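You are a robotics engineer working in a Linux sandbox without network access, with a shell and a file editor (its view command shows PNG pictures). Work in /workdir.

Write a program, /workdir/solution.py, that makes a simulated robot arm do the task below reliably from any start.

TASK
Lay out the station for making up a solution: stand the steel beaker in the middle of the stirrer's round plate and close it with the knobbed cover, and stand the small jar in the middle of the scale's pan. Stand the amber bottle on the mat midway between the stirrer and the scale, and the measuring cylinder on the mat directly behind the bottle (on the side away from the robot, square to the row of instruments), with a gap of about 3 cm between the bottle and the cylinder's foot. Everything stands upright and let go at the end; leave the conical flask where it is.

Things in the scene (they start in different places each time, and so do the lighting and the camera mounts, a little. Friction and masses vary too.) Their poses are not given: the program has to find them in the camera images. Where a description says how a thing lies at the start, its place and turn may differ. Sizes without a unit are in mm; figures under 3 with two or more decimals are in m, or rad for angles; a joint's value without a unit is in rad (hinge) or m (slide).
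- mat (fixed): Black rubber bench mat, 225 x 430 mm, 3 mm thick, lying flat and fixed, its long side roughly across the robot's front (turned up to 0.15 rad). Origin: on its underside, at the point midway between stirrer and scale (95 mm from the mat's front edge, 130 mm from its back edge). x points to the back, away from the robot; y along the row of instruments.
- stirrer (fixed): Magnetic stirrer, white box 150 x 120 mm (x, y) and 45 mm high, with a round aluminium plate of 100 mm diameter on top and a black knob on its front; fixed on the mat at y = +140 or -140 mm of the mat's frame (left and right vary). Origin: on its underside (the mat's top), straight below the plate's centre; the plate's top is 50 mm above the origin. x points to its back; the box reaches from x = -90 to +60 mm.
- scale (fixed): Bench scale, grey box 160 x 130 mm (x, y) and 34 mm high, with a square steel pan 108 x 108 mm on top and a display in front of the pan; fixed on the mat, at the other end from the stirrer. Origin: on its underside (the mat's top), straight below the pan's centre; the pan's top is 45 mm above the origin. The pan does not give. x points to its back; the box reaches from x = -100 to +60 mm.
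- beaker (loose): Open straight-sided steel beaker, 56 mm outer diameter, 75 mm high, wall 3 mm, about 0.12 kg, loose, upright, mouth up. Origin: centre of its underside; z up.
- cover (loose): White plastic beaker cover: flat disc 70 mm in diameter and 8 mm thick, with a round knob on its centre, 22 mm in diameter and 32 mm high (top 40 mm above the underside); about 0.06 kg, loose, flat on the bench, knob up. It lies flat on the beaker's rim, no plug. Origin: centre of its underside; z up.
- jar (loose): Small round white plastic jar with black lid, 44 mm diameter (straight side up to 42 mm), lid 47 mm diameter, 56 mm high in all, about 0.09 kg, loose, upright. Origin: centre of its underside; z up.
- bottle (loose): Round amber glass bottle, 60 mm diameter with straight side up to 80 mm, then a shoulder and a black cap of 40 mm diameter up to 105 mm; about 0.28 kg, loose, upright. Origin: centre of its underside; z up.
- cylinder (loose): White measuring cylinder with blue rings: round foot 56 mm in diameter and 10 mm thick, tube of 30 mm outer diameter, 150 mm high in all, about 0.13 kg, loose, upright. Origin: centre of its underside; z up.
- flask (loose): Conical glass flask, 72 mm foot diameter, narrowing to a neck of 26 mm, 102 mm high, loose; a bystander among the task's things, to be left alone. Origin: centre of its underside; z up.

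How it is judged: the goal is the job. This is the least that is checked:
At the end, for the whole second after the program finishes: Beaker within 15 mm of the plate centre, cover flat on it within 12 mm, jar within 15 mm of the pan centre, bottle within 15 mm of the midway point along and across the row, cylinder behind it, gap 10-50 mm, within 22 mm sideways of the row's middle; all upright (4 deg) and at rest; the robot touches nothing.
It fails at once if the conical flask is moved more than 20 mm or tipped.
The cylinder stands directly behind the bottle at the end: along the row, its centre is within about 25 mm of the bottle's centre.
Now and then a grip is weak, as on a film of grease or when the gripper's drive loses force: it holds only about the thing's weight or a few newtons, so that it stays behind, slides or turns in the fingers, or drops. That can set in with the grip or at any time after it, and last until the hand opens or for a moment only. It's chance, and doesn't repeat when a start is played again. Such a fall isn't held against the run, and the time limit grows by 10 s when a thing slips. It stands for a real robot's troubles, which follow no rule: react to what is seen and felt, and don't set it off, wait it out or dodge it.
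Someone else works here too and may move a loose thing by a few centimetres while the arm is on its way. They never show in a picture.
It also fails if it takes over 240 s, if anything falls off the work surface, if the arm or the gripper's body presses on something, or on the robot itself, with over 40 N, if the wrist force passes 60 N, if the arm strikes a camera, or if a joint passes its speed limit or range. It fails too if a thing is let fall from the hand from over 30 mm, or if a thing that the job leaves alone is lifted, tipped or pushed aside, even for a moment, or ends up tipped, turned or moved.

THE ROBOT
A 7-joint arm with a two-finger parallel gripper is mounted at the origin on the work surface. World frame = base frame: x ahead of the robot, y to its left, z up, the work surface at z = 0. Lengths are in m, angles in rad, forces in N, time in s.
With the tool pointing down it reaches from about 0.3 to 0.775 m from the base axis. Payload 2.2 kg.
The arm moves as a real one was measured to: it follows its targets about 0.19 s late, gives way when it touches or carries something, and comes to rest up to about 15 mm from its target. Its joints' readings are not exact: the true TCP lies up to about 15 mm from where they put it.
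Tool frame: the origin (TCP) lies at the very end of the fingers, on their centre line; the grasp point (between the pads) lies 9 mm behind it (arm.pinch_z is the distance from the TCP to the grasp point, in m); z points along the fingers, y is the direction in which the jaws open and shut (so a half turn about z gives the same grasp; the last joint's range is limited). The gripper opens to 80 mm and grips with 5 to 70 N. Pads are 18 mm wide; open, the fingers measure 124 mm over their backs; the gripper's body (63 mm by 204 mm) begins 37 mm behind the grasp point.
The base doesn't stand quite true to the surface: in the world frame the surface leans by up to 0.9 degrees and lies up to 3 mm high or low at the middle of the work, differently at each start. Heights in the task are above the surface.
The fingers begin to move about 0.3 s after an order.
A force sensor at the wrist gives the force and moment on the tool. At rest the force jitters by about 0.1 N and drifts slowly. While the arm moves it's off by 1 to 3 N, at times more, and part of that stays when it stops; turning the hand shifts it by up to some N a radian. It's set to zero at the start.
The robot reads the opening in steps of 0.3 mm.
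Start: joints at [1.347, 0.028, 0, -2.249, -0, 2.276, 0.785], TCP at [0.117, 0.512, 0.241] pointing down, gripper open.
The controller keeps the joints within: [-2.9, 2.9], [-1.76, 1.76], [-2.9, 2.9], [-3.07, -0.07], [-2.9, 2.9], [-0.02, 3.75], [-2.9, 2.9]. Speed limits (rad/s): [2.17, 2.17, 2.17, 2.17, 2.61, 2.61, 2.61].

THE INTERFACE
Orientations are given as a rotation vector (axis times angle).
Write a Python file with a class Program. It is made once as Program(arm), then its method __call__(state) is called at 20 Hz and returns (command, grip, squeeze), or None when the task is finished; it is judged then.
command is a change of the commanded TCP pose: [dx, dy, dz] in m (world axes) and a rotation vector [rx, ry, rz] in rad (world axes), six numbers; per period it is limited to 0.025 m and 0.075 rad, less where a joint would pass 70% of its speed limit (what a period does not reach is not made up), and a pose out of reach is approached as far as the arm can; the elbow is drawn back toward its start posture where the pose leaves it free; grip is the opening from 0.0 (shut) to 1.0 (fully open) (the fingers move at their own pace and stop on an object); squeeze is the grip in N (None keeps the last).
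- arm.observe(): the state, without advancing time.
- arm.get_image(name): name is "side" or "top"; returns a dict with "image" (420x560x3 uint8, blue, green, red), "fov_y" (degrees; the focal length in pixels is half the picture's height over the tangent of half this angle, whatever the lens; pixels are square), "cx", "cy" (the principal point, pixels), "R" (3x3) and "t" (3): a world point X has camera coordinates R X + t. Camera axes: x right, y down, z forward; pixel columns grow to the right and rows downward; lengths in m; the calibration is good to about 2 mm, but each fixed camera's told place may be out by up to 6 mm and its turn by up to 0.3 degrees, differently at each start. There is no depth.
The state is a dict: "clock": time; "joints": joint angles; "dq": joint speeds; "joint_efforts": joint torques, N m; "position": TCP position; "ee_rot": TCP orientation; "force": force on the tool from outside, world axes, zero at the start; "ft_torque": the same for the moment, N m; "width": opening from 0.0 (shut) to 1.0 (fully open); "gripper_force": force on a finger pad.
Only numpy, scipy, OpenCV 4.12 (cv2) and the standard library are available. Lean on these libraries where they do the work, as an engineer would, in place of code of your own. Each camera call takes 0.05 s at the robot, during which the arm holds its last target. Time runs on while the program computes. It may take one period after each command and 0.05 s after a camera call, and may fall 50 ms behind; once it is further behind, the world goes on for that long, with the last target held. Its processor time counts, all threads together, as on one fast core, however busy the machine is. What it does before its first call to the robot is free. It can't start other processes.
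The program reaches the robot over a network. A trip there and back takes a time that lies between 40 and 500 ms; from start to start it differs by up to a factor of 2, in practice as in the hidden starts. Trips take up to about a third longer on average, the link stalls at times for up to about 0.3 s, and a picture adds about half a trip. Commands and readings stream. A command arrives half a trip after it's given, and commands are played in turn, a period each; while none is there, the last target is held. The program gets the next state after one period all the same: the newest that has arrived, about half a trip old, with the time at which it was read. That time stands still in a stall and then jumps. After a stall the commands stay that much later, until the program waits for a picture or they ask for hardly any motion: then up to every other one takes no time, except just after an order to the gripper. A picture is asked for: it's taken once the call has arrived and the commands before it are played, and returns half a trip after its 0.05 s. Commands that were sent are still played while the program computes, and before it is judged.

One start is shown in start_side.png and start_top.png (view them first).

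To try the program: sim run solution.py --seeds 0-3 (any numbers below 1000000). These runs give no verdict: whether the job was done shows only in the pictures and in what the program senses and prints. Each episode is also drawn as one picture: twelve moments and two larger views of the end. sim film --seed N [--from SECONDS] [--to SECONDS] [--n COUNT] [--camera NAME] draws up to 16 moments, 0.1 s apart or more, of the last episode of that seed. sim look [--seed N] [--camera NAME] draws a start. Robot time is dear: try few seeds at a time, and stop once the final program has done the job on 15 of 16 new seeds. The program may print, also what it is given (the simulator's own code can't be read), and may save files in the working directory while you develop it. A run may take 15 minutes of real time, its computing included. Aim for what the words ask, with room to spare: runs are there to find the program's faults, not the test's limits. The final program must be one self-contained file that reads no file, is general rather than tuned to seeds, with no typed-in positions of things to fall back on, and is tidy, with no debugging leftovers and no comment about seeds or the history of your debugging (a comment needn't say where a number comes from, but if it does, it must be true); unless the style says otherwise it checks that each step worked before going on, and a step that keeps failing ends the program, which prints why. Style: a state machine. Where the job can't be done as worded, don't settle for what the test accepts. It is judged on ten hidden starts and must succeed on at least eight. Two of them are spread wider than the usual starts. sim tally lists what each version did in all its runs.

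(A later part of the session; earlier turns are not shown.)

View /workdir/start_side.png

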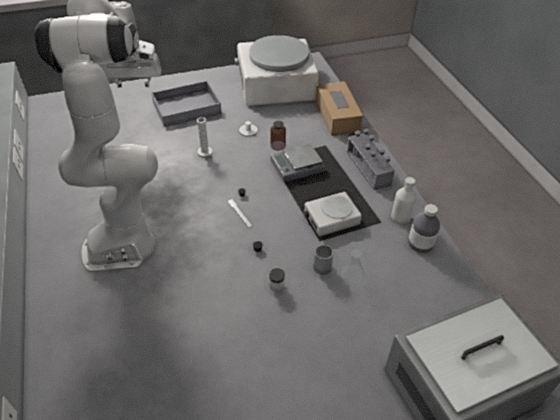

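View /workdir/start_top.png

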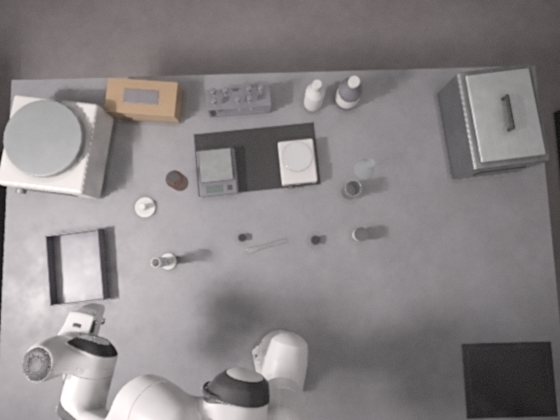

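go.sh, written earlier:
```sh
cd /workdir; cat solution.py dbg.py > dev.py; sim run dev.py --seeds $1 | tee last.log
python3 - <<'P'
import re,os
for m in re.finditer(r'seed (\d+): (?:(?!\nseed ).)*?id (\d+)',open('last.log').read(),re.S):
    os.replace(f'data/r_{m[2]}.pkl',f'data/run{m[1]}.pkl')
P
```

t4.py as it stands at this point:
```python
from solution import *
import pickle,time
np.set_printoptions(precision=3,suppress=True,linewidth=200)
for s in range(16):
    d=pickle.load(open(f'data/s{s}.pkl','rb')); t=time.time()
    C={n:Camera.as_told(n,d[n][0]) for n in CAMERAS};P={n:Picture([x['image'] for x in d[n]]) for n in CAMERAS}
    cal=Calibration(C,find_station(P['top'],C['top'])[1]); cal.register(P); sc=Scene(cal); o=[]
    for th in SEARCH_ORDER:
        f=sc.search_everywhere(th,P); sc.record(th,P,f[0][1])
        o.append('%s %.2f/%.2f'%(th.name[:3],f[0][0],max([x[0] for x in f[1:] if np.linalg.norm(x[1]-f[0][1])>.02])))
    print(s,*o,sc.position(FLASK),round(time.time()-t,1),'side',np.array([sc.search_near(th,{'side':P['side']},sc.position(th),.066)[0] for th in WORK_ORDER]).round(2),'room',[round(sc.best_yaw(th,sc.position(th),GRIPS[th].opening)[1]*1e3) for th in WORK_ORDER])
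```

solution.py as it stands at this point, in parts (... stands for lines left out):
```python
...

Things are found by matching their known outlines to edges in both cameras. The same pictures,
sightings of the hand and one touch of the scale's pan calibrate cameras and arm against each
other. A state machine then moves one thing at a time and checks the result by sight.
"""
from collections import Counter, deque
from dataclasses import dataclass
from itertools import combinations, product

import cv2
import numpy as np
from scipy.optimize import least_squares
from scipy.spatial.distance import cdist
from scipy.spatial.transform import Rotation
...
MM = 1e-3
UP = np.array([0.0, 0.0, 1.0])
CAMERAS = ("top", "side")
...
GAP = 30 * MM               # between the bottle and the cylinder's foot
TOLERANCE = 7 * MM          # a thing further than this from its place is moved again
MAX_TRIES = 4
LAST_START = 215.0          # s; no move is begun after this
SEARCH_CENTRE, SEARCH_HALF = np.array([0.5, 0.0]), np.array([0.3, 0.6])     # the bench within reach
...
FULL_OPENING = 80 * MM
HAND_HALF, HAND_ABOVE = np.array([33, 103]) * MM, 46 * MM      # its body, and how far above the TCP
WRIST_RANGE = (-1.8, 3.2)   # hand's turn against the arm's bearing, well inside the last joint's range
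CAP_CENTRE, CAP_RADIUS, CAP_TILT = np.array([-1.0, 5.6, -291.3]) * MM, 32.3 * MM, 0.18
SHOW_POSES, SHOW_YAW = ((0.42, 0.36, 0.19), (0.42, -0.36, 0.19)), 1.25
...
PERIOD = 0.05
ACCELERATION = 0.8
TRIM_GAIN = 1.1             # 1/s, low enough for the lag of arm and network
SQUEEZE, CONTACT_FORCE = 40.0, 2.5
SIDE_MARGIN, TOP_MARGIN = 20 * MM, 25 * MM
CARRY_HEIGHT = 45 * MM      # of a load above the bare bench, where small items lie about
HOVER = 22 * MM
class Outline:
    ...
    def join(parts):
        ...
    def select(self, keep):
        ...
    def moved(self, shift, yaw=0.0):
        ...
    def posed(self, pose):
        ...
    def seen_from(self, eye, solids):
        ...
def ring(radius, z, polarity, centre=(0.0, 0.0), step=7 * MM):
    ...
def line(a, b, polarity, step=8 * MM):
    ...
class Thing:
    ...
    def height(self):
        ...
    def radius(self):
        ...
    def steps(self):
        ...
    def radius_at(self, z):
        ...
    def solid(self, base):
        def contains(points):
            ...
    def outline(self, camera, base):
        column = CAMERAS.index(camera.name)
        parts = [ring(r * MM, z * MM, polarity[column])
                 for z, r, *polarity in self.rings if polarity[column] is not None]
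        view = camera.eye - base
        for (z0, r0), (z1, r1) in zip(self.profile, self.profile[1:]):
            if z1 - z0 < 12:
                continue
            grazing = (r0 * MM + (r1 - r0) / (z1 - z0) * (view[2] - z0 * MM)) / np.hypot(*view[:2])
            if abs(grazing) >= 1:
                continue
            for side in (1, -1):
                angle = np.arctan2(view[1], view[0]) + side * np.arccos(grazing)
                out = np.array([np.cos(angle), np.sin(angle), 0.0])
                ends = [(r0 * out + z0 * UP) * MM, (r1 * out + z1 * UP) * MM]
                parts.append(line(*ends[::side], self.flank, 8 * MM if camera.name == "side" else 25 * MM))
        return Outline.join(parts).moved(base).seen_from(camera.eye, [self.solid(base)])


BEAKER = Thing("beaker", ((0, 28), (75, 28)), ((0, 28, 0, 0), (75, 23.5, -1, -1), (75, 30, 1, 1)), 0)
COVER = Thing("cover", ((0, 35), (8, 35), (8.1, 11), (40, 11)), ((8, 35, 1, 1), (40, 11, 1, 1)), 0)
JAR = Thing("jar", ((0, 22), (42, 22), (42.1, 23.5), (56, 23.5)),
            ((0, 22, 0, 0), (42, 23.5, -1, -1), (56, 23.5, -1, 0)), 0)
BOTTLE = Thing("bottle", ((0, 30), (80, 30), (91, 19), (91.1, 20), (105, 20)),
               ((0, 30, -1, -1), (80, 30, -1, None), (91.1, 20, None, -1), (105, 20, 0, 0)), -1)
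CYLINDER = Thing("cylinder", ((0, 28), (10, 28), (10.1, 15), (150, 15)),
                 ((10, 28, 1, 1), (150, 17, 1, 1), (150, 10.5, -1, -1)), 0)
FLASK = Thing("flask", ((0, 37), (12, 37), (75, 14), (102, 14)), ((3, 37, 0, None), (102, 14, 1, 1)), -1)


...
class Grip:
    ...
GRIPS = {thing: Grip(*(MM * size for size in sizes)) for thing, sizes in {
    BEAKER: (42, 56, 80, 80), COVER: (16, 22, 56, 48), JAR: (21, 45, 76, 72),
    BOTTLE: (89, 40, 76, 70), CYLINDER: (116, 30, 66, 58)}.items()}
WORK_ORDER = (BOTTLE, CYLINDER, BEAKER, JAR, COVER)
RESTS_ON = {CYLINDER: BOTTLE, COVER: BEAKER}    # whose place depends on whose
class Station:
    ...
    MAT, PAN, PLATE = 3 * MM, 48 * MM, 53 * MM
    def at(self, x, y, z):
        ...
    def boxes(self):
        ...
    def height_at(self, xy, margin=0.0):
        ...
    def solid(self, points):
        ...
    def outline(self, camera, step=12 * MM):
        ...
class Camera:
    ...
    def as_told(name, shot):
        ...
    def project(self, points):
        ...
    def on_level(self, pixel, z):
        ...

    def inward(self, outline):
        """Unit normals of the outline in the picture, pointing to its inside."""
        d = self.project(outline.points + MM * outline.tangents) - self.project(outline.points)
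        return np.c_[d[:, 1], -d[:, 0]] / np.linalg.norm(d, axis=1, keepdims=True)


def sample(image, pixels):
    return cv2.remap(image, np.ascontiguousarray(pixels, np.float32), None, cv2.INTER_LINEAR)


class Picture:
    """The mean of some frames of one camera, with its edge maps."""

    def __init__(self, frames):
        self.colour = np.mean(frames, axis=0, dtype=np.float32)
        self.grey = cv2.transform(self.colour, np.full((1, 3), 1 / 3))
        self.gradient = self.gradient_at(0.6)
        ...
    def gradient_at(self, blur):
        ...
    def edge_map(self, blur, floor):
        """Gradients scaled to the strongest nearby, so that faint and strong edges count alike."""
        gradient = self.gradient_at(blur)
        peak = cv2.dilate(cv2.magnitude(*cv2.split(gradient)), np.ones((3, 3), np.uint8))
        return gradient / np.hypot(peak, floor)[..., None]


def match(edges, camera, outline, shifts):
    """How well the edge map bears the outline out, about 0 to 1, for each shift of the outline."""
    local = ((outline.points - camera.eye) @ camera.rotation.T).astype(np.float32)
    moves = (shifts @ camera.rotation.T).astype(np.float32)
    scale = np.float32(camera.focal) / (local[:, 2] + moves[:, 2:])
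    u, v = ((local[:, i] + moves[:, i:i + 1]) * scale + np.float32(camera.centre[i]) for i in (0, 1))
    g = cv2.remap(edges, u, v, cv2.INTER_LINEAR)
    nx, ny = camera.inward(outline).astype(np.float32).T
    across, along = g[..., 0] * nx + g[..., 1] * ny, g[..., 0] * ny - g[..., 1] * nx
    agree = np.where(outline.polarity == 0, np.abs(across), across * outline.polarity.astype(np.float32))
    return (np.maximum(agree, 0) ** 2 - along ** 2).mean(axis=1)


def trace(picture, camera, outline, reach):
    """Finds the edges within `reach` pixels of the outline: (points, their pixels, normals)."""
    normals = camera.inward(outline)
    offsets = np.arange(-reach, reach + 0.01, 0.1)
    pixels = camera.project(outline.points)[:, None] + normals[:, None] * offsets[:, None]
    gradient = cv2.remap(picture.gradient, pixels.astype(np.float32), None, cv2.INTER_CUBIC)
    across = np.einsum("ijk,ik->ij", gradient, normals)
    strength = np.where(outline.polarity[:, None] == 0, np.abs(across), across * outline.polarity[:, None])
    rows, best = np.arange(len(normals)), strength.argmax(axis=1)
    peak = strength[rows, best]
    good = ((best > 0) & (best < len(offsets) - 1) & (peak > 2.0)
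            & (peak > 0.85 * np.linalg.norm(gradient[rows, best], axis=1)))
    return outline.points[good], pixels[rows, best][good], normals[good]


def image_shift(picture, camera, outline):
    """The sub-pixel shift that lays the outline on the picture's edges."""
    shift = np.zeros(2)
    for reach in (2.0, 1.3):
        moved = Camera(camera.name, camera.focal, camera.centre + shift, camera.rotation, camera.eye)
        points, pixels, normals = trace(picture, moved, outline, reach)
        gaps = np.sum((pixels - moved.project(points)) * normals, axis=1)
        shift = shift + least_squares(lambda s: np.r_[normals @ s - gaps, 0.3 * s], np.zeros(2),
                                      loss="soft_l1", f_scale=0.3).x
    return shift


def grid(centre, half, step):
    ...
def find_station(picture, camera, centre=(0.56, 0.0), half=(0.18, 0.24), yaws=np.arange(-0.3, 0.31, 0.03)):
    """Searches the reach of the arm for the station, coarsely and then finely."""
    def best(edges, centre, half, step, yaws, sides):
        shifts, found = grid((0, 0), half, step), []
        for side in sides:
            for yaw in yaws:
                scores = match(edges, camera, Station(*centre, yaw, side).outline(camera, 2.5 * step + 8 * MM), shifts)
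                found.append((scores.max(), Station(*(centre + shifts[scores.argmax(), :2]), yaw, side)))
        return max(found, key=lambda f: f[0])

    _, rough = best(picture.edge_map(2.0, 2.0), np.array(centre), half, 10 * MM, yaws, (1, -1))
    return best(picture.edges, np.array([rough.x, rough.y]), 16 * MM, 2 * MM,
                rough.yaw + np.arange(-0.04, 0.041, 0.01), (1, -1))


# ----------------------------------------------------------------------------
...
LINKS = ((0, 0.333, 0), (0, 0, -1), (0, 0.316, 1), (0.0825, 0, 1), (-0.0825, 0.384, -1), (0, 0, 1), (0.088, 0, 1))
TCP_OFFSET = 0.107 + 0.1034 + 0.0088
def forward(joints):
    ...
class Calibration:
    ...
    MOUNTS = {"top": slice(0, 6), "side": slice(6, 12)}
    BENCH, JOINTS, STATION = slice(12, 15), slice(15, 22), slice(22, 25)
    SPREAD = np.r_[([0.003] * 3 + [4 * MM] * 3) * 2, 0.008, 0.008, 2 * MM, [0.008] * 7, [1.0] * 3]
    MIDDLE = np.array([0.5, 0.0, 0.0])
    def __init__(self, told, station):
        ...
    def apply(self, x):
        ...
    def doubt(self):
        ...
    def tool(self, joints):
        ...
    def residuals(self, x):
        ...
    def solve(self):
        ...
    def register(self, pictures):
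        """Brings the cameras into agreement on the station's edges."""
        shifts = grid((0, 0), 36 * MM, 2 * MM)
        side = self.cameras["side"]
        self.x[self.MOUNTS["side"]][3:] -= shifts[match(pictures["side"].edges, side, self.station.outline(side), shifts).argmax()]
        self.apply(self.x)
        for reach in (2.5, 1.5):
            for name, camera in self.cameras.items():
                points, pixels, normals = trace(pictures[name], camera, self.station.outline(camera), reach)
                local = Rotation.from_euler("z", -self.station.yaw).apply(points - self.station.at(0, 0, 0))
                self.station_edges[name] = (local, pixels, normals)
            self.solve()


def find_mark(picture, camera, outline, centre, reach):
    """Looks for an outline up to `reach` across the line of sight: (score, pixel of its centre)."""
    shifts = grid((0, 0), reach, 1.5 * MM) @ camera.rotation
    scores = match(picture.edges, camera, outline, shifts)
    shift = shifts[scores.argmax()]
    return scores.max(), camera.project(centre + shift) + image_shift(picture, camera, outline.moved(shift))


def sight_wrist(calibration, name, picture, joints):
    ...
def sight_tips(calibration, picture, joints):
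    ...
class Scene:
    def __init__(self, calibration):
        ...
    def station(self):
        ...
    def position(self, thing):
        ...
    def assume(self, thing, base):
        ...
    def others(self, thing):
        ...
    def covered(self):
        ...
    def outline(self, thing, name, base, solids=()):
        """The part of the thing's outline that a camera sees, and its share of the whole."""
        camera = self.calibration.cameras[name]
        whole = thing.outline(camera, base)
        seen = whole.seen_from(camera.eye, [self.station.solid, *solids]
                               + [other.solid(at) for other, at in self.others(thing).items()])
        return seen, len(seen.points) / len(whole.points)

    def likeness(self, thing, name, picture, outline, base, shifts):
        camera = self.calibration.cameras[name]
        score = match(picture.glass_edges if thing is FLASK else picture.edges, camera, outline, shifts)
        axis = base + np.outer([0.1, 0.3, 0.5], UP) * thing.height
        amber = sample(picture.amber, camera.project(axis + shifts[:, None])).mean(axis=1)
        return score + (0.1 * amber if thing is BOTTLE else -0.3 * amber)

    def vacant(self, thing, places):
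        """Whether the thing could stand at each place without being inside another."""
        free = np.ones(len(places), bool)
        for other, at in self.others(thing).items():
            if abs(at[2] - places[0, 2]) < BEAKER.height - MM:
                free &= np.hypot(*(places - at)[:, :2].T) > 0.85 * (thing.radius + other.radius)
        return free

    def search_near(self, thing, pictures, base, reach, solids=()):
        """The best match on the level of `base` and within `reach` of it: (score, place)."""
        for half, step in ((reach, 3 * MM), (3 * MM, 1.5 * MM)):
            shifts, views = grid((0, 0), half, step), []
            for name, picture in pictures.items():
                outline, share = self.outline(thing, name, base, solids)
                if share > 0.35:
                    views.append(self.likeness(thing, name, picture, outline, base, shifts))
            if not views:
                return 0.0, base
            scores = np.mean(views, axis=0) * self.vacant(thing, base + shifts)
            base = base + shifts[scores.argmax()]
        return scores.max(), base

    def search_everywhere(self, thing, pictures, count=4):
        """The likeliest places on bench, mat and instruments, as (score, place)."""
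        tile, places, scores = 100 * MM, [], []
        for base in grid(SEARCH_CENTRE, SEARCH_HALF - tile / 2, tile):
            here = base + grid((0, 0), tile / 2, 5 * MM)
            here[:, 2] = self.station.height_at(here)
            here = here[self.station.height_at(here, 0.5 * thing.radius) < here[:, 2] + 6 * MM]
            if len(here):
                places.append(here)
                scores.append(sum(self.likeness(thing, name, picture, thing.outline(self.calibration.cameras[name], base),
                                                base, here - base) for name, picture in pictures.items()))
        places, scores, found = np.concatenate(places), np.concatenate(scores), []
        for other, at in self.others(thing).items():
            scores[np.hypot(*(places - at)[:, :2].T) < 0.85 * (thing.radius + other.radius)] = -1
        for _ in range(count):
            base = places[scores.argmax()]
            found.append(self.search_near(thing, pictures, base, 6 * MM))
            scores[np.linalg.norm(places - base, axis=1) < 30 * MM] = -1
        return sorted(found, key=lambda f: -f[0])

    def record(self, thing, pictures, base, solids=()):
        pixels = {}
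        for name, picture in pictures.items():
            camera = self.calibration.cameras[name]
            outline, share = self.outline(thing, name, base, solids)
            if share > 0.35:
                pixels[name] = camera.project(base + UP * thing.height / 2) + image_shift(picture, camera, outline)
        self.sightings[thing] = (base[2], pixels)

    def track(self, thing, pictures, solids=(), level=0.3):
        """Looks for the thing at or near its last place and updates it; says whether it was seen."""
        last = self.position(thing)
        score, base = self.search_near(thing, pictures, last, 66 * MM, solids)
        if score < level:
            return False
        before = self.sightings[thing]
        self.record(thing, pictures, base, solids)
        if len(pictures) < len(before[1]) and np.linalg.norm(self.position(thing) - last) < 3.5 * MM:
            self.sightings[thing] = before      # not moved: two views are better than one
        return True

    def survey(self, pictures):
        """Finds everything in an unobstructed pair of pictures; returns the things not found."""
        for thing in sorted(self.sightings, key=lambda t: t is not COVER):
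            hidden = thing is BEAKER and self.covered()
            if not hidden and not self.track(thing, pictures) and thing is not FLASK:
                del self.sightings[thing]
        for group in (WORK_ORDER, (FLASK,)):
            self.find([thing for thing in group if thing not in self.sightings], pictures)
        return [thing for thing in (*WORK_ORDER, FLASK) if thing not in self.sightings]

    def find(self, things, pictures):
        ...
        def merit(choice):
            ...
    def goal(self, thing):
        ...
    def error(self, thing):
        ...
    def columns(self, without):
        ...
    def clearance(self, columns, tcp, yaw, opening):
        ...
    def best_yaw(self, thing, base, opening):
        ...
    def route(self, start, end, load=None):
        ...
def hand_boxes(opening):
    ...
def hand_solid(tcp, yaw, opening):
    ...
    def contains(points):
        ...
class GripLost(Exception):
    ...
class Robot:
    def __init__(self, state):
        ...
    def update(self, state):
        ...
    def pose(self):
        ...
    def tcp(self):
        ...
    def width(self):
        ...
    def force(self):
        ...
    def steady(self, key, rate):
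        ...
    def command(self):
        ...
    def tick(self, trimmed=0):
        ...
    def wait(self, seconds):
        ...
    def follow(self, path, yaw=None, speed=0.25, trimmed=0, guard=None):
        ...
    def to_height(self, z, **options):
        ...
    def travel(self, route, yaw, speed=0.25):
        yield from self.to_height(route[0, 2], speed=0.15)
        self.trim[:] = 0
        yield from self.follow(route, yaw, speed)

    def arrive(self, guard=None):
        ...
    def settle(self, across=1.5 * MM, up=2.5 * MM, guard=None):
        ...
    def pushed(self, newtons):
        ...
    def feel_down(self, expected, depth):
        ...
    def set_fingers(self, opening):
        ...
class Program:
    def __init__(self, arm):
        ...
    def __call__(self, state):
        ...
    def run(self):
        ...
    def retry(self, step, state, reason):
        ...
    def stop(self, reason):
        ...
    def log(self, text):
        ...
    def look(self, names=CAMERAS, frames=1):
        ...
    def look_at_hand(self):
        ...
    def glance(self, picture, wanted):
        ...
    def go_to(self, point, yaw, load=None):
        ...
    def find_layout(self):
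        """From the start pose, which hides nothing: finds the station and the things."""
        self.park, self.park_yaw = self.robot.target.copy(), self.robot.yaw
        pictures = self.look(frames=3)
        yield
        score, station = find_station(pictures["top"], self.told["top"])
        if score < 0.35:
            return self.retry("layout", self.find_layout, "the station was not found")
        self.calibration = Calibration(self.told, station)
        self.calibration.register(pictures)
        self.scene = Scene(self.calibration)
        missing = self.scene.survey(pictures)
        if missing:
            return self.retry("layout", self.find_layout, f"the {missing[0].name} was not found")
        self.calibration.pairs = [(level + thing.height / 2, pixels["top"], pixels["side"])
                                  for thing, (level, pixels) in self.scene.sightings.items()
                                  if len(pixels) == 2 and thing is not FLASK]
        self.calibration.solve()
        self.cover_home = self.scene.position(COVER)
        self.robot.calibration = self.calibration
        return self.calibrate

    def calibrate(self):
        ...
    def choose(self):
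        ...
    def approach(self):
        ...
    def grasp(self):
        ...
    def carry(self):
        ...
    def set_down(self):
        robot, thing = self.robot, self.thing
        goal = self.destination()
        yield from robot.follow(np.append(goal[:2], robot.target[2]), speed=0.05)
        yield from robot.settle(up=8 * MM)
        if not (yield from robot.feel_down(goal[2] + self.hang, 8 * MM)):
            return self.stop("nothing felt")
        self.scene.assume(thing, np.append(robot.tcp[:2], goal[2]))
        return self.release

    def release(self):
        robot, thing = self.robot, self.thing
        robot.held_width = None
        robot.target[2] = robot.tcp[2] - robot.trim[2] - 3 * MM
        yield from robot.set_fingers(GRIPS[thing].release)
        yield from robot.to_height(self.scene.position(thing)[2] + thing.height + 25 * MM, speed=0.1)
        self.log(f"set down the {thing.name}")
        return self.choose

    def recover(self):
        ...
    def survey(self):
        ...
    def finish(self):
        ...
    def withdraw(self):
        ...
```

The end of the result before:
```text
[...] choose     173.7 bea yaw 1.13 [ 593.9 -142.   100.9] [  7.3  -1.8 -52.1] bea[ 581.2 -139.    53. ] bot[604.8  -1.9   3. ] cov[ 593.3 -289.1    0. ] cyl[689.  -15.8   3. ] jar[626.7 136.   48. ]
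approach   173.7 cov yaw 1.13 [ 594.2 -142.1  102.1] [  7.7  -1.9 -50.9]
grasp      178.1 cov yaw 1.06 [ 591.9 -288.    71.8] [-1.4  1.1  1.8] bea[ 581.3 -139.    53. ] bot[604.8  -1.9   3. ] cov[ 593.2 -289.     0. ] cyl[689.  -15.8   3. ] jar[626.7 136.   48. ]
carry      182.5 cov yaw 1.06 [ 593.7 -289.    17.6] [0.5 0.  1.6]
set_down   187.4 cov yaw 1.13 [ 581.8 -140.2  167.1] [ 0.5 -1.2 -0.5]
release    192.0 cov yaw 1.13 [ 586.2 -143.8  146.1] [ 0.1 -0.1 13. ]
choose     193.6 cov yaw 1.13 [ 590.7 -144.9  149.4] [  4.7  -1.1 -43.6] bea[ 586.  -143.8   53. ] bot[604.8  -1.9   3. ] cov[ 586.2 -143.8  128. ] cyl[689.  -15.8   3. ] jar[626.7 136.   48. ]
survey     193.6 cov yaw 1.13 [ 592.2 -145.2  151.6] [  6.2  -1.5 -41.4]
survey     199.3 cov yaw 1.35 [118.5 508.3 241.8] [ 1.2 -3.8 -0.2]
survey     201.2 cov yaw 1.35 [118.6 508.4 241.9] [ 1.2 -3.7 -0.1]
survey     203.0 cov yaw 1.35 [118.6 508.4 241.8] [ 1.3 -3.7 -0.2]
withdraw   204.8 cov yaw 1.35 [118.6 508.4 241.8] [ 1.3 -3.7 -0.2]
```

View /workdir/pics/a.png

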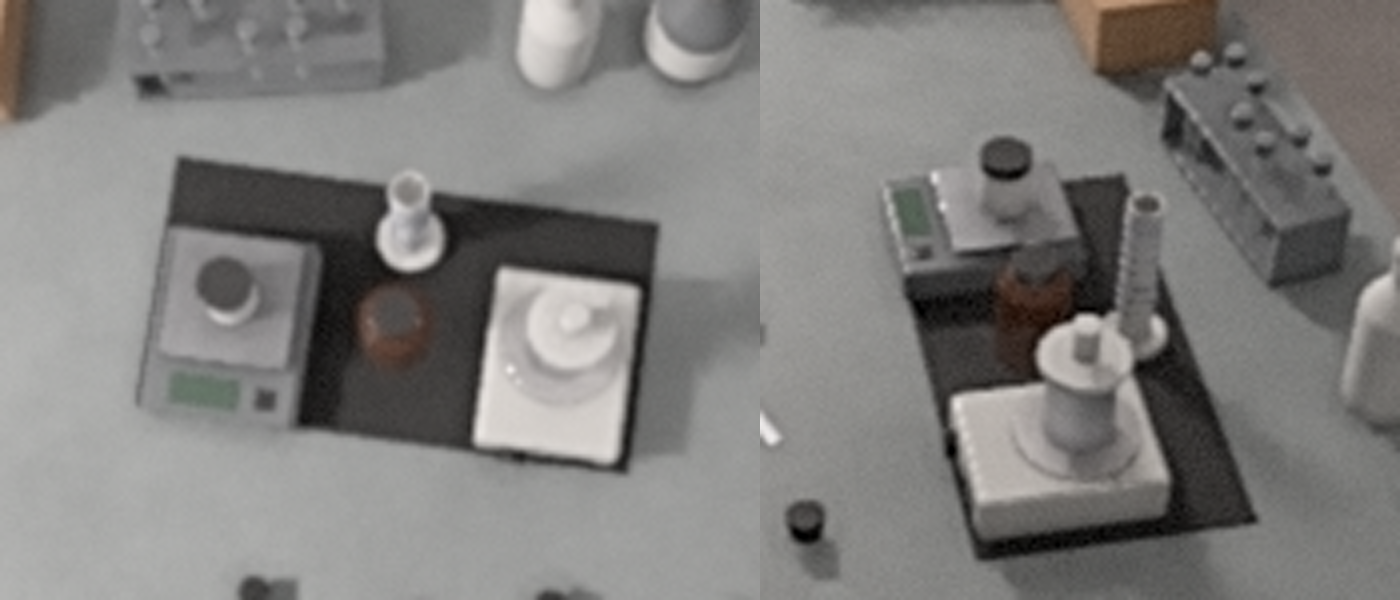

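```bash
cd /workdir; python3 - <<'E'
s=open('solution.py').read()
a=s.index('class Picture:'); b=s.index('def match(')
s=s[:a]+'''class Edges:
    """Gradients of one channel: `sharp` as they are, `scaled` by the strongest nearby,
    so that faint edges above the noise floor count like strong ones."""

    def __init__(self, channel, blur, floor):
        self.sharp, smooth = (self.gradient(cv2.GaussianBlur(channel, (0, 0), b)) for b in (0.75 * blur, blur))
        peak = cv2.dilate(cv2.magnitude(*cv2.split(smooth)), np.ones((3, 3), np.uint8))
        self.scaled = smooth / np.hypot(peak, floor)[..., None]
        self.floor = floor

    @staticmethod
    def gradient(channel):
        return np.dstack([cv2.Scharr(channel, cv2.CV_32F, *order) for order in ((1, 0), (0, 1))]) / 32


class Picture:
    """The mean of some frames of one camera."""

    def __init__(self, frames):
        blue, green, red = cv2.split(np.mean(frames, axis=0, dtype=np.float32))
        self.grey = (blue + green + red) / 3
        self.redness = red - (green + blue) / 2
        self.edges = Edges(self.grey, 0.8, 3.0)

    @cached_property
    def glass_edges(self):
        return Edges(self.grey, 0.7, 0.8)

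    @cached_property
    def amber_edges(self):
        return Edges(self.redness, 0.9, 1.2)

    def edges_of(self, thing):
        """Clear glass has faint edges; amber glass on the black mat stands out by colour only."""
        return self.glass_edges if thing is FLASK else self.amber_edges if thing is BOTTLE else self.edges


'''+s[b:]
s=s.replace('''def sample(image, pixels):
    return cv2.remap(image, np.ascontiguousarray(pixels, np.float32), None, cv2.INTER_LINEAR)


''','')
s=s.replace('from itertools','from functools import cached_property\nfrom itertools')
s=s.replace('cv2.remap(edges, u, v','cv2.remap(edges.scaled, u, v').replace('def trace(picture,','def trace(edges,').replace('cv2.remap(picture.gradient,','cv2.remap(edges.sharp,').replace('(peak > 2.0)','(peak > 0.7 * edges.floor)')
s=s.replace('def image_shift(picture,','def image_shift(edges,').replace('trace(picture, moved','trace(edges, moved').replace('trace(pictures[name], camera','trace(pictures[name].edges, camera')
s=s.replace('picture.edge_map(2.0, 2.0)','Edges(picture.grey, 2.0, 2.0)').replace('image_shift(picture, camera, outline.moved','image_shift(picture.edges, camera, outline.moved').replace('image_shift(picture, camera, outline)','image_shift(picture.edges_of(thing), camera, outline)')
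a=s.index('    def likeness('); b=s.index('    def vacant(')
s=s[:a]+'''    def likeness(self, thing, name, picture, outline, shifts):
        return match(picture.edges_of(thing), self.calibration.cameras[name], outline, shifts)

'''+s[b:]
s=s.replace('picture, outline, base, shifts))','picture, outline, shifts))').replace('''base),
                                                base, here - base) for''','''base),
                                                here - base) for''')
s=s.replace('((0, 30, -1, -1), (80, 30, -1, None), (91.1, 20, None, -1), (105, 20, 0, 0)), -1)','((0, 30, 1, 1), (80, 30, 1, None), (91.1, 20, None, -1), (105, 20, -1, None)), 1)')
open('solution.py','w').write(s)
E
cat > t4.py <<'E'
from solution import *
import pickle,time,sys
np.set_printoptions(precision=2,suppress=True,linewidth=200)
R=[]
for s in range(16):
    d=pickle.load(open(f'data/s{s}.pkl','rb')); t=time.time()
    C={n:Camera.as_told(n,d[n][0]) for n in CAMERAS};P={n:Picture([x['image'] for x in d[n]]) for n in CAMERAS}
    cal=Calibration(C,find_station(P['top'],C['top'])[1]); cal.register(P); sc=Scene(cal); m=sc.survey(P); t=time.time()-t
    cal.pairs=[(th.height/2,p['top'],p['side']) for th,(l,p) in sc.sightings.items() if th not in (FLASK,BOTTLE)]; cal.solve()
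    r=[(cal.cameras['side'].on_level(sc.sightings[th][1]['side'],th.height/2)-cal.cameras['top'].on_level(sc.sightings[th][1]['top'],th.height/2))[:2]*1e3 for th in WORK_ORDER]; R.append(r)
    print(s,m,round(t,1),*[np.array([sc.search_near(th,{n:P[n]},sc.position(th),.006)[0] for th in WORK_ORDER]) for n in CAMERAS],*[sc.position(t)[:2] for t in (BEAKER,JAR,FLASK)])
print(np.mean(R,0),np.std(R,0),sep='\n')
E
export OMP_NUM_THREADS=1 OPENBLAS_NUM_THREADS=1; python3 t4.py
cat > lib.py <<'E'
from solution import *
import pickle
def load(seed):
    d=pickle.load(open(f'data/run{seed}.pkl','rb')); I=d['I']
    cal=Calibration({n:Camera.as_told(n,[i for i in I if i[0]==n][0][1]) for n in CAMERAS},Station(**d['cal']['st']))
    c=d['cal']; cal.x=c['x']; cal.marks=c['marks']; cal.touches=c['touches']; cal.pairs=c['pairs']; cal.station_edges=c['edges']; cal.apply(cal.x)
    return d,cal
TH={t.name:t for t in (*WORK_ORDER,FLASK)}
E
python3 - <<'E'
from lib import *
np.set_printoptions(precision=1,suppress=True,linewidth=200)
d,cal=load(0); sc=Scene(cal)
for k,v in d['ev'][-6][7].items(): sc.assume(TH[k],v)
P={n:Picture([[i for i in d['I'] if i[0]==n][-1][1]['image']]) for n in CAMERAS}
for th in WORK_ORDER:
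    for n in CAMERAS:
        s,b=sc.search_near(th,{n:P[n]},sc.position(th),.066); print(th.name,n,round(s,2),(b-sc.position(th))*1e3,round(sc.outline(th,n,b)[1],2))
for t in d['T']:
    if 81.8<t['clock']<85.3 : print(round(t['clock'],2),t['cur'],t['target']*1e3,t['tcp']*1e3,t['force'],round(t['width']*80,1),round(t['gripper_force']))
E
```

```text
0 [] 4.2 [0.44 0.39 0.3  0.56 0.68] [0.57 0.32 0.33 0.5  0.64] [0.55 0.3 ] [0.42 0.39] [ 0.35 -0.28]
1 [] 3.7 [0.4  0.49 0.31 0.54 0.61] [0.63 0.43 0.48 0.37 0.61] [ 0.53 -0.29] [0.54 0.28] [0.6 0.4]
2 [] 4.1 [0.55 0.52 0.33 0.54 0.74] [0.53 0.49 0.49 0.41 0.66] [ 0.43 -0.28] [0.6 0.4] [0.51 0.32]
3 [] 3.5 [0.43 0.4  0.38 0.51 0.66] [0.52 0.44 0.47 0.42 0.63] [ 0.34 -0.28] [ 0.38 -0.36] [0.32 0.26]
4 [] 3.9 [0.45 0.46 0.38 0.54 0.56] [0.57 0.46 0.48 0.57 0.57] [ 0.45 -0.28] [0.61 0.27] [0.51 0.29]
5 [] 3.5 [0.37 0.42 0.35 0.55 0.67] [0.51 0.4  0.48 0.34 0.63] [ 0.35 -0.26] [ 0.3  -0.35] [0.32 0.25]
6 [] 4.1 [0.42 0.33 0.31 0.61 0.66] [0.65 0.44 0.34 0.43 0.62] [0.52 0.3 ] [ 0.38 -0.35] [0.45 0.36]
7 [] 3.8 [0.47 0.46 0.34 0.58 0.53] [0.57 0.54 0.34 0.52 0.63] [0.33 0.38] [ 0.39 -0.38] [0.4  0.46]
8 [] 3.8 [0.52 0.34 0.35 0.53 0.59] [0.53 0.34 0.42 0.36 0.57] [ 0.46 -0.36] [ 0.59 -0.28] [ 0.34 -0.28]
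9 [] 3.7 [0.37 0.41 0.38 0.49 0.53] [0.54 0.4  0.52 0.38 0.6 ] [ 0.45 -0.33] [0.57 0.42] [ 0.53 -0.41]
10 [] 3.5 [0.4  0.48 0.35 0.53 0.56] [0.48 0.46 0.43 0.49 0.58] [ 0.39 -0.44] [0.47 0.4 ] [ 0.34 -0.27]
11 [] 3.4 [0.41 0.31 0.31 0.57 0.67] [0.49 0.43 0.38 0.48 0.63] [0.47 0.25] [ 0.52 -0.44] [ 0.4  -0.29]
12 [] 4.0 [0.4  0.41 0.28 0.57 0.66] [0.61 0.32 0.38 0.42 0.64] [0.46 0.22] [0.62 0.33] [ 0.58 -0.35]
13 [] 3.7 [0.38 0.36 0.38 0.53 0.67] [0.53 0.46 0.52 0.41 0.62] [ 0.46 -0.4 ] [ 0.53 -0.44] [0.34 0.26]
14 [] 3.4 [0.4  0.43 0.29 0.59 0.58] [0.57 0.54 0.4  0.52 0.61] [0.5 0.3] [ 0.45 -0.38] [0.33 0.24]
15 [] 3.8 [0.34 0.41 0.38 0.49 0.63] [0.4  0.51 0.56 0.41 0.67] [ 0.46 -0.26] [0.55 0.35] [ 0.62 -0.42]
[[ 0.44  5.49]
 [-0.33 -0.43]
 [ 0.26  0.02]
 [ 0.24  1.09]
 [-0.09  0.22]]
[[1.38 1.28]
 [0.77 0.63]
 [0.63 0.86]
 [0.59 1.01]
 [0.4  0.76]]
bottle top 0.51 [-1.5  0.   0. ] 1.0
bottle side 0.52 [-1.5  3.   0. ] 0.79
cylinder top 0.49 [0.  1.5 0. ] 1.0
cylinder side 0.37 [0.  1.5 0. ] 0.91
beaker top 0.0 [0. 0. 0.] 0.17
beaker side 0.0 [0. 0. 0.] 0.35
jar top 0.49 [3. 0. 0.] 1.0
jar side 0.39 [3.  1.5 0. ] 1.0
cover top 0.43 [0.  1.5 0. ] 1.0
cover side 0.53 [0. 0. 0.] 1.0
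81.85 set_down [ 586.6 -140.4   91.6] [ 582.6 -139.8  104.2] [ 0.5  0.4 -0.9] 55.6 40
81.88 set_down [ 586.6 -140.4   91. ] [ 582.4 -139.8  103.2] [ 0.3  0.2 -1.3] 55.6 40
81.93 set_down [ 586.6 -140.4   90.4] [ 582.2 -139.7  101.9] [ 0.2  0.2 -0.8] 55.6 40
82.0 set_down [ 586.6 -140.4   89.8] [ 581.9 -139.7  100.1] [-0.1 -0.1 -1.3] 55.6 40
82.04 set_down [ 586.6 -140.4   89.2] [ 581.8 -139.7   99. ] [ 0.2 -0.3 -1.4] 55.6 40
82.09 set_down [ 586.6 -140.4   88.6] [ 581.7 -139.7   98. ] [ 0.2 -0.3 -1.5] 55.6 40
82.15 set_down [ 586.6 -140.4   88. ] [ 581.8 -139.8   97. ] [-0.1 -0.  -1.3] 55.6 40
82.2 set_down [ 586.6 -140.4   87.4] [ 581.9 -139.8   96.3] [ 0.4 -0.  -1.1] 55.6 40
82.25 set_down [ 586.6 -140.4   86.8] [ 582.  -139.8   95.7] [ 0.3  0.1 -1.2] 55.6 40
82.29 set_down [ 586.6 -140.4   86.2] [ 582.2 -139.8   95.4] [-0.1  0.7  0.9] 55.6 40
82.34 set_down [ 586.6 -140.4   85.6] [ 582.6 -139.9   95.3] [-0.2  0.1  0.3] 55.6 40
82.38 set_down [ 586.6 -140.4   85. ] [ 582.8 -139.9   95.4] [-0.  -0.2 -0. ] 55.6 40
82.39 set_down [ 586.6 -140.4   84.4] [ 582.9 -139.9   95.4] [ 0.1  0.1 -0.1] 55.6 40
82.44 set_down [ 586.6 -140.4   83.8] [ 583.2 -140.    95.3] [-0.1  0.3  0.6] 55.6 40
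82.55 set_down [ 586.6 -140.4   83.2] [ 583.8 -140.1   95.2] [-0.3  0.1  1.3] 55.6 40
82.58 set_down [ 586.6 -140.4   82.6] [ 584.  -140.1   95.2] [-0.4 -0.1  1.4] 55.6 40
82.62 set_down [ 586.6 -140.4   82. ] [ 584.3 -140.1   95.2] [-0.3  0.2  1.7] 55.6 40
82.7 release [ 586.6 -140.4   90.5] [ 584.8 -140.2   95.1] [-0.6  0.1  2.3] 55.6 40
82.75 release [ 586.6 -140.4   90.5] [ 585.1 -140.3   95. ] [-0.7  0.3  2.4] 55.6 40
82.8 release [ 586.6 -140.4   90.5] [ 585.4 -140.3   95. ] [-0.6 -0.1  2.8] 55.6 40
82.85 release [ 586.6 -140.4   90.5] [ 585.6 -140.3   95. ] [-0.7  0.3  3.2] 55.6 40
82.9 release [ 586.6 -140.4   90.5] [ 585.9 -140.4   94.9] [-0.8  0.3  3.7] 55.6 40
82.95 release [ 586.6 -140.4   90.5] [ 586.1 -140.4   94.9] [-0.8  0.4  3.7] 55.6 40
83.0 release [ 586.6 -140.4   90.5] [ 586.3 -140.5   94.9] [-0.9  0.4  4.3] 55.6 40
83.05 release [ 586.6 -140.4   90.5] [ 586.5 -140.5   94.9] [-0.9  0.5  4.8] 55.6 40
83.1 release [ 586.6 -140.4   90.5] [ 586.7 -140.6   94.9] [-1.   0.5  5. ] 55.6 40
83.15 release [ 586.6 -140.4   90.5] [ 586.9 -140.7   95.1] [-0.3 -0.3  1.7] 55.6 40
83.18 release [ 586.6 -140.4   90.5] [ 587.1 -140.9   95.3] [ 0.2 -0.4  0.5] 55.6 40
83.23 release [ 586.6 -140.4   90.5] [ 587.3 -141.1   95.4] [ 0.2 -0.  -0.1] 55.6 40
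83.3 release [ 586.6 -140.4   90.5] [ 587.4 -141.    95.3] [0.1 0.  0.4] 55.6 40
83.36 release [ 586.6 -140.4   90.5] [ 587.4 -140.9   95.3] [ 0.4 -0.1 -0.2] 56.8 0
83.41 release [ 586.6 -140.4   90.5] [ 587.5 -140.8   95.3] [0.1 0.2 0.4] 60.3 0
83.44 release [ 586.6 -140.4   90.5] [ 587.6 -140.7   95.2] [0.1 0.2 0.2] 63.4 0
83.49 release [ 586.6 -140.4   90.5] [ 587.7 -140.7   95.2] [0.2 0.1 0.2] 67.9 0
83.54 release [ 586.6 -140.4   90.5] [ 587.8 -140.7   95.2] [0.3 0.3 0.2] 72.9 0
83.6 release [ 586.6 -140.4   90.5] [ 587.9 -140.7   95.3] [0.1 0.1 0.3] 77.7 0
83.65 release [ 586.6 -140.4   91.4] [ 587.9 -140.7   95.2] [0.1 0.1 0.2] 79.2 0
83.71 release [ 586.6 -140.4   93.9] [ 587.9 -140.7   95.2] [0.1 0.2 0.3] 79.7 0
83.76 release [ 586.6 -140.4   97.8] [ 587.9 -140.7   95.2] [0.3 0.2 0.2] 80.0 0
83.8 release [ 586.6 -140.4  102.9] [ 587.9 -140.8   95.2] [0.5 0.2 0.4] 80.0 0
83.85 release [ 586.6 -140.4  108.7] [ 587.9 -140.8   95.2] [0.2 0.4 0.2] 80.0 0
83.88 release [ 586.6 -140.4  115.1] [ 587.9 -140.8   95.2] [0.3 0.3 0.3] 80.0 0
83.93 release [ 586.6 -140.4  121.7] [ 587.9 -140.8   95.2] [0.3 0.2 0.3] 80.0 0
84.0 release [ 586.6 -140.4  128.4] [ 587.9 -140.8   95.2] [0.2 0.3 0.2] 80.0 0
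84.03 release [ 586.6 -140.4  134.8] [ 587.9 -140.8   95.2] [0.3 0.  0. ] 80.0 0
84.08 release [ 586.6 -140.4  140.6] [ 587.9 -140.8   95.2] [0.  0.1 0.4] 80.0 0
84.12 release [ 586.6 -140.4  145.6] [ 588.  -140.8   95.3] [0.  0.2 0. ] 80.0 0
84.17 release [ 586.6 -140.4  149.5] [ 588.2 -140.9   95.5] [0.3 0.2 0. ] 80.0 0
84.23 release [ 586.6 -140.4  152.1] [ 589.  -141.    96.2] [ 0.1  0.3 -0.2] 80.0 0
84.28 release [ 586.6 -140.4  153. ] [ 590.2 -141.3   97.2] [-0.   0.2 -0.3] 80.0 0
84.29 choose [ 586.6 -140.4  153. ] [ 590.5 -141.4   97.5] [-0.3  0.5 -0.4] 80.0 0
84.33 approach [ 586.6 -140.4  153. ] [ 591.8 -141.7   99. ] [ 0.1  0.1 -0.8] 80.0 0
84.43 approach [ 586.3 -139.5  153. ] [ 595.1 -142.3  105.6] [ 0.1  0.1 -0.4] 80.0 0
84.48 approach [ 585.5 -136.9  153. ] [ 596.1 -142.4  110.6] [-0.   0.4  0.1] 80.0 0
84.53 approach [ 584.2 -132.6  153. ] [ 596.9 -142.5  116.5] [ 0.3 -0.2 -0.3] 80.0 0
84.6 approach [ 582.4 -126.8  153. ] [ 597.7 -142.6  125.3] [-0.3  0.5 -0.2] 80.0 0
84.65 approach [ 580.1 -119.6  153. ] [ 598.1 -142.6  132.1] [0.4 0.3 0.2] 80.0 0
84.7 approach [ 577.4 -111.   153. ] [ 598.3 -142.6  138.5] [0.4 0.9 0.4] 80.0 0
84.72 approach [ 574.3 -101.1  153. ] [ 598.4 -142.6  141.4] [0.1 0.6 0.6] 80.0 0
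84.76 approach [570.9 -89.9 153. ] [ 598.4 -142.6  144.8] [0.3 0.2 0.4] 80.0 0
84.83 approach [567.  -77.7 153. ] [ 598.4 -142.6  150.5] [-0.1  0.5  1.1] 80.0 0
84.88 approach [562.9 -64.4 153. ] [ 598.4 -142.6  152.6] [ 0.3 -0.   1.2] 80.0 0
84.92 approach [558.4 -50.2 153. ] [ 598.2 -142.4  153.3] [ 1.  -0.3  1.1] 80.0 0
84.97 approach [553.7 -35.1 153. ] [ 597.3 -141.7  153. ] [ 0.6 -1.   0.6] 80.0 0
85.01 approach [548.8 -19.3 153. ] [ 596.4 -140.7  152.4] [ 0.4 -0.6  0.6] 80.0 0
85.06 approach [543.6  -2.8 153. ] [ 594.7 -138.5  151.1] [ 0.7 -0.9  0.6] 79.2 0
85.15 approach [538.3  14.4 153. ] [ 591.2 -131.1  148.7] [ 0.4 -0.5  0.1] 76.4 0
85.2 approach [532.8  32.  153. ] [ 589.  -125.1  147.7] [-0.  -0.7 -0.3] 76.2 0
85.25 approach [527.1  50.1 153. ] [ 586.4 -117.5  147.1] [ 0.5 -1.  -0.8] 76.2 0
```

```bash
cd /workdir; cat > t6.py <<'E'
from solution import *
import solution as S,pickle
np.set_printoptions(precision=2,suppress=True,linewidth=200)
D=[]
G=Thing("b",BOTTLE.profile,((0, 30, -1, -1), (80, 30, -1, None), (91.1, 20, None, -1), (105, 20, 0, 0)), -1)
for s in range(16):
    d=pickle.load(open(f'data/s{s}.pkl','rb'))
    C={n:Camera.as_told(n,d[n][0]) for n in CAMERAS};P={n:Picture([x['image'] for x in d[n]]) for n in CAMERAS}
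    cal=Calibration(C,find_station(P['top'],C['top'])[1]); cal.register(P); sc=Scene(cal); m=sc.survey(P)
    cal.pairs=[(th.height/2,p['top'],p['side']) for th,(l,p) in sc.sightings.items() if th not in (FLASK,BOTTLE)]; cal.solve()
    b=sc.position(BOTTLE); del sc.sightings[BOTTLE]; b=sc.search_near(G,P,b,.009)[1]; sc.record(G,P,b); b=sc.position(G); 
    e=[cal.cameras[n].on_level(sc.sightings[G][1][n],G.height/2)[:2]-b[:2] for n in CAMERAS]; del sc.sightings[G]
    D.append((sc,{n:Picture([d[n][0]['image']]) for n in CAMERAS},b,e))
print('grey',np.mean([d[3] for d in D],0).ravel()*1e3,np.std([d[3] for d in D],0).ravel()*1e3)
for rings in [BOTTLE.rings,((0,30,1,1),(80,30,1,None),(105,20,-1,None)),((0,30,1,1),(80,30,1,None),(95,20,None,-1)),((0,28,1,1),(80,30,1,None),(95,20,None,-1),(105,20,-1,None)),((3,30,1,1),(80,30,1,None),(95,20,None,-1),(105,20,-1,None)),((0,30,1,1),(80,30,1,None),(98,20,None,-1),(105,18,-1,None)),((0,30,1,None),(80,30,1,None),(95,20,None,-1),(105,20,-1,None))]:
    S.BOTTLE=B=Thing('b',((0, 30), (80, 30), (91, 19), (91.1, 20), (105, 20)),rings,1); E=[];Sc=[]
    for sc,P,b,_ in D:
        e=[]
        for n in CAMERAS:
            s_,x=sc.search_near(B,{n:P[n]},b,.012); sc.record(B,{n:P[n]},x); e+=list(sc.position(B)[:2]-b[:2]); del sc.sightings[B]; Sc.append(s_)
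        E.append(e)
    Sc=np.reshape(Sc,(-1,2)); print(rings,np.mean(E,0)*1e3,np.std(E,0)*1e3,Sc.mean(0),Sc.min(0))
E
export OMP_NUM_THREADS=1 OPENBLAS_NUM_THREADS=1; python3 t6.py
```

```text
grey [-0.01 -0.63  0.02  1.27] [0.2  0.43 0.4  0.86]
((0, 30, 1, 1), (80, 30, 1, None), (91.1, 20, None, -1), (105, 20, -1, None)) [ 0.65 -1.15  1.12  4.34] [0.79 1.64 0.92 1.2 ] [0.42 0.54] [0.33 0.4 ]
((0, 30, 1, 1), (80, 30, 1, None), (105, 20, -1, None)) [ 0.65 -1.15  1.5   5.44] [0.79 1.64 0.84 1.83] [0.42 0.58] [0.33 0.45]
((0, 30, 1, 1), (80, 30, 1, None), (95, 20, None, -1)) [ 1.03 -1.01  0.83  3.34] [0.84 2.17 0.92 1.17] [0.5  0.53] [0.39 0.39]
((0, 28, 1, 1), (80, 30, 1, None), (95, 20, None, -1), (105, 20, -1, None)) [-0.35 -0.53 -0.84 -0.49] [0.82 1.2  1.16 1.12] [0.39 0.51] [0.32 0.44]
((3, 30, 1, 1), (80, 30, 1, None), (95, 20, None, -1), (105, 20, -1, None)) [ 0.58 -1.06  0.03  1.27] [0.73 1.46 0.89 0.66] [0.43 0.54] [0.34 0.39]
((0, 30, 1, 1), (80, 30, 1, None), (98, 20, None, -1), (105, 18, -1, None)) [-0.36 -0.75  1.25  4.22] [1.06 1.9  1.36 2.93] [0.45 0.51] [0.35 0.38]
((0, 30, 1, None), (80, 30, 1, None), (95, 20, None, -1), (105, 20, -1, None)) [ 0.65 -1.15 -0.95 -0.64] [0.79 1.64 1.04 1.  ] [0.42 0.51] [0.33 0.44]
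```

```bash
cd /workdir; python3 - <<'E'
s=open('solution.py').read()
def rep(a,b):
    global s
    assert s.count(a)==1,(a,s.count(a)); s=s.replace(a,b)
rep('((0, 30, 1, 1), (80, 30, 1, None), (91.1, 20, None, -1),','((3, 30, 1, 1), (80, 30, 1, None), (95, 20, None, -1),')
a=s.index('    def track('); b=s.index('    def survey(self, pictures)')
s=s[:a]+'''    def track(self, thing, pictures, solids=(), level=0.25):
        """Looks for the thing at or near its last place and updates it; says whether it was seen."""
        last = self.position(thing)
        score, base = self.search_near(thing, pictures, last, 66 * MM, solids)
        old_score, old_base = self.search_near(thing, pictures, last, 3 * MM, solids)
        if score < max(old_score + 0.12, level):        # no good reason to think that it has moved
            score, base, level = old_score, old_base, 0.2
        if score < level:
            return False
        single = len(pictures) == 1
        if single and np.linalg.norm(base - last) < 8 * MM and self.outline(thing, "side", base, solids)[1] < 0.7:
            return True                                 # too much is hidden to improve on what is known
        before = self.sightings[thing]
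        self.record(thing, pictures, base, solids)
        if single and len(before[1]) == 2 and np.linalg.norm(self.position(thing) - last) < 4 * MM:
            self.sightings[thing] = before              # two views are better than one
        return True

'''+s[b:]
rep('''        yield from self.to_height(route[0, 2], speed=0.15)
        self.trim[:] = 0
''','''        self.trim[:] = 0
        yield from self.to_height(route[0, 2], speed=0.15)
''')
rep('''        yield from robot.to_height(self.scene.position(thing)[2] + thing.height + 25 * MM, speed=0.1)
''','''        robot.trim[:] = 0
        yield from robot.to_height(self.scene.position(thing)[2] + thing.height + 25 * MM, speed=0.1)
        yield from robot.wait(0.2)
''')
rep('''            return self.stop("nothing felt")
        self.scene.assume(thing, np.append(robot.tcp[:2], goal[2]))
''','''            self.log("nothing felt")
''')
rep('''        yield from robot.set_fingers(GRIPS[thing].release)
''','''        yield from robot.set_fingers(GRIPS[thing].release)
        self.scene.assume(thing, np.append(robot.tcp[:2], self.destination()[2]))
''')
rep("if len(pixels) == 2 and thing is not FLASK]","if len(pixels) == 2 and thing not in (FLASK, BOTTLE)]")
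open('solution.py','w').write(s)
E
bash go.sh 1-6
```

```text
seed 1: ran (151.6 s, 3.96 s of it while the program computed)
  peaks (forces smoothed over 0.04 s; joint_speed as a share of its limit): {'wrist_N': 9.94, 'joint_speed': 0.46}
  printed:
      39.8 s  set down the bottle
      60.8 s  set down the cylinder
      76.1 s  set down the bottle
      92.4 s  set down the cylinder
     109.4 s  set down the beaker
     126.4 s  set down the jar
     144.4 s  set down the cover
     150.1 s  done; off by bottle 1.4 mm, cylinder 4.5 mm, beaker 1.8 mm, jar 1.1 mm, cover 2.9 mm
    id 762
    bottle [ 1.4 -0.   0. ]; cylinder [-4.3  1.3  0. ]; beaker [-1.6 -0.9 -0. ]; jar [1.  0.6 0. ]; cover [-1.4  2.6  0. ]; 
seed 2: ran (151.3 s, 3.44 s of it while the program computed)
  peaks (forces smoothed over 0.04 s; joint_speed as a share of its limit): {'wrist_N': 7.74, 'joint_speed': 0.4}; upsets: ['beaker was moved 19 mm at 16.2 s']
  printed:
      40.9 s  set down the bottle
      62.9 s  set down the cylinder
      80.5 s  set down the beaker
     100.4 s  set down the jar
     121.7 s  set down the cover
     144.2 s  set down the cylinder
     149.8 s  done; off by bottle 2.4 mm, cylinder 2.8 mm, beaker 2.0 mm, jar 3.0 mm, cover 3.2 mm
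    id 320171
    bottle [-1.9  1.4  0. ]; cylinder [-2.8 -0.3  0. ]; beaker [-1.9 -0.4  0. ]; jar [-1.5 -2.6 -0. ]; cover [-3.   1.2  0. ]; 
seed 3: ran (163.93 s, 3.66 s of it while the program computed)
  peaks (forces smoothed over 0.04 s; joint_speed as a share of its limit): {'wrist_N': 10.76, 'joint_speed': 0.57}; upsets: ['beaker was moved 25 mm at 15.7 s']
  printed:
      41.7 s  set down the bottle
      62.2 s  set down the cylinder
      83.1 s  set down the bottle
     101.7 s  set down the beaker
     118.6 s  set down the cylinder
     137.8 s  set down the jar
     156.6 s  set down the cover
     162.4 s  done; off by bottle 2.4 mm, cylinder 5.2 mm, beaker 3.0 mm, jar 3.7 mm, cover 5.2 mm
    id 120862
    bottle [-2.4 -0.2  0. ]; cylinder [-5.1  0.9  0. ]; beaker [0.3 3.  0. ]; jar [-0.2  3.7  0. ]; cover [-4.6  2.3  0. ]; 
seed 4: ran (147.13 s, 3.77 s of it while the program computed)
  peaks (forces smoothed over 0.04 s; joint_speed as a share of its limit): {'wrist_N': 6.99, 'joint_speed': 0.56}
  printed:
      35.2 s  set down the bottle
      57.0 s  set down the cylinder
      75.1 s  set down the beaker
      93.0 s  set down the jar
     113.0 s  set down the cover
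     140.1 s  set down the cylinder
     145.6 s  done; off by bottle 2.2 mm, cylinder 3.4 mm, beaker 1.5 mm, jar 3.7 mm, cover 0.9 mm
    id 125951
    bottle [1.9 1.1 0. ]; cylinder [-3.4  0.2  0. ]; beaker [ 0.8 -1.3 -0. ]; jar [3.5 1.  0. ]; cover [-0.8 -0.4  0. ]; 
seed 5: ran (118.61 s, 2.61 s of it while the program computed)
  peaks (forces smoothed over 0.04 s; joint_speed as a share of its limit): {'wrist_N': 11.46, 'joint_speed': 0.39}
  printed:
      37.6 s  set down the bottle
      56.8 s  set down the cylinder
      75.2 s  set down the beaker
      93.5 s  set down the jar
     112.6 s  set down the cover
     117.2 s  done; off by bottle 0.7 mm, cylinder 6.4 mm, beaker 4.0 mm, jar 2.9 mm, cover 2.8 mm
    id 146368
    bottle [ 0.2  0.7 -0. ]; cylinder [-6.1  2.1  0. ]; beaker [-1.3  3.8  0. ]; jar [0.4 2.9 0. ]; cover [-2.8  0.2  0. ]; 
seed 6: ran (193.82 s, 4.7 s of it while the program computed)
  peaks (forces smoothed over 0.04 s; joint_speed as a share of its limit): {'wrist_N': 12.75, 'joint_speed': 0.38}
  printed:
      42.5 s  set down the bottle
      65.9 s  set down the cylinder
      85.9 s  set down the bottle
     109.2 s  set down the beaker
     128.3 s  set down the jar
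     149.9 s  set down the cover
     175.4 s  set down the cover
     180.5 s  the beaker is not seen under the hand
     185.7 s  the beaker is not seen standing anywhere
     187.5 s  the beaker is not seen standing anywhere
     189.4 s  the beaker is not seen standing anywhere
     191.4 s  the beaker is not seen standing anywhere
     191.4 s  stopped: the beaker is not seen standing anywhere, 4 times
    id 355512
    bottle [-3.1 -0.1  0. ]; cylinder [-7.   0.4  0. ]; jar [3.6 1.4 0. ]; 
seed 1 drawn, picture: /workdir/pics/film_28_1.png
seed 2 drawn, picture: /workdir/pics/film_28_2.png
seed 3 drawn, picture: /workdir/pics/film_28_3.png
seed 4 drawn, picture: /workdir/pics/film_28_4.png
seed 5 drawn, picture: /workdir/pics/film_28_5.png
seed 6 drawn, picture: /workdir/pics/film_28_6.png
6 run
```

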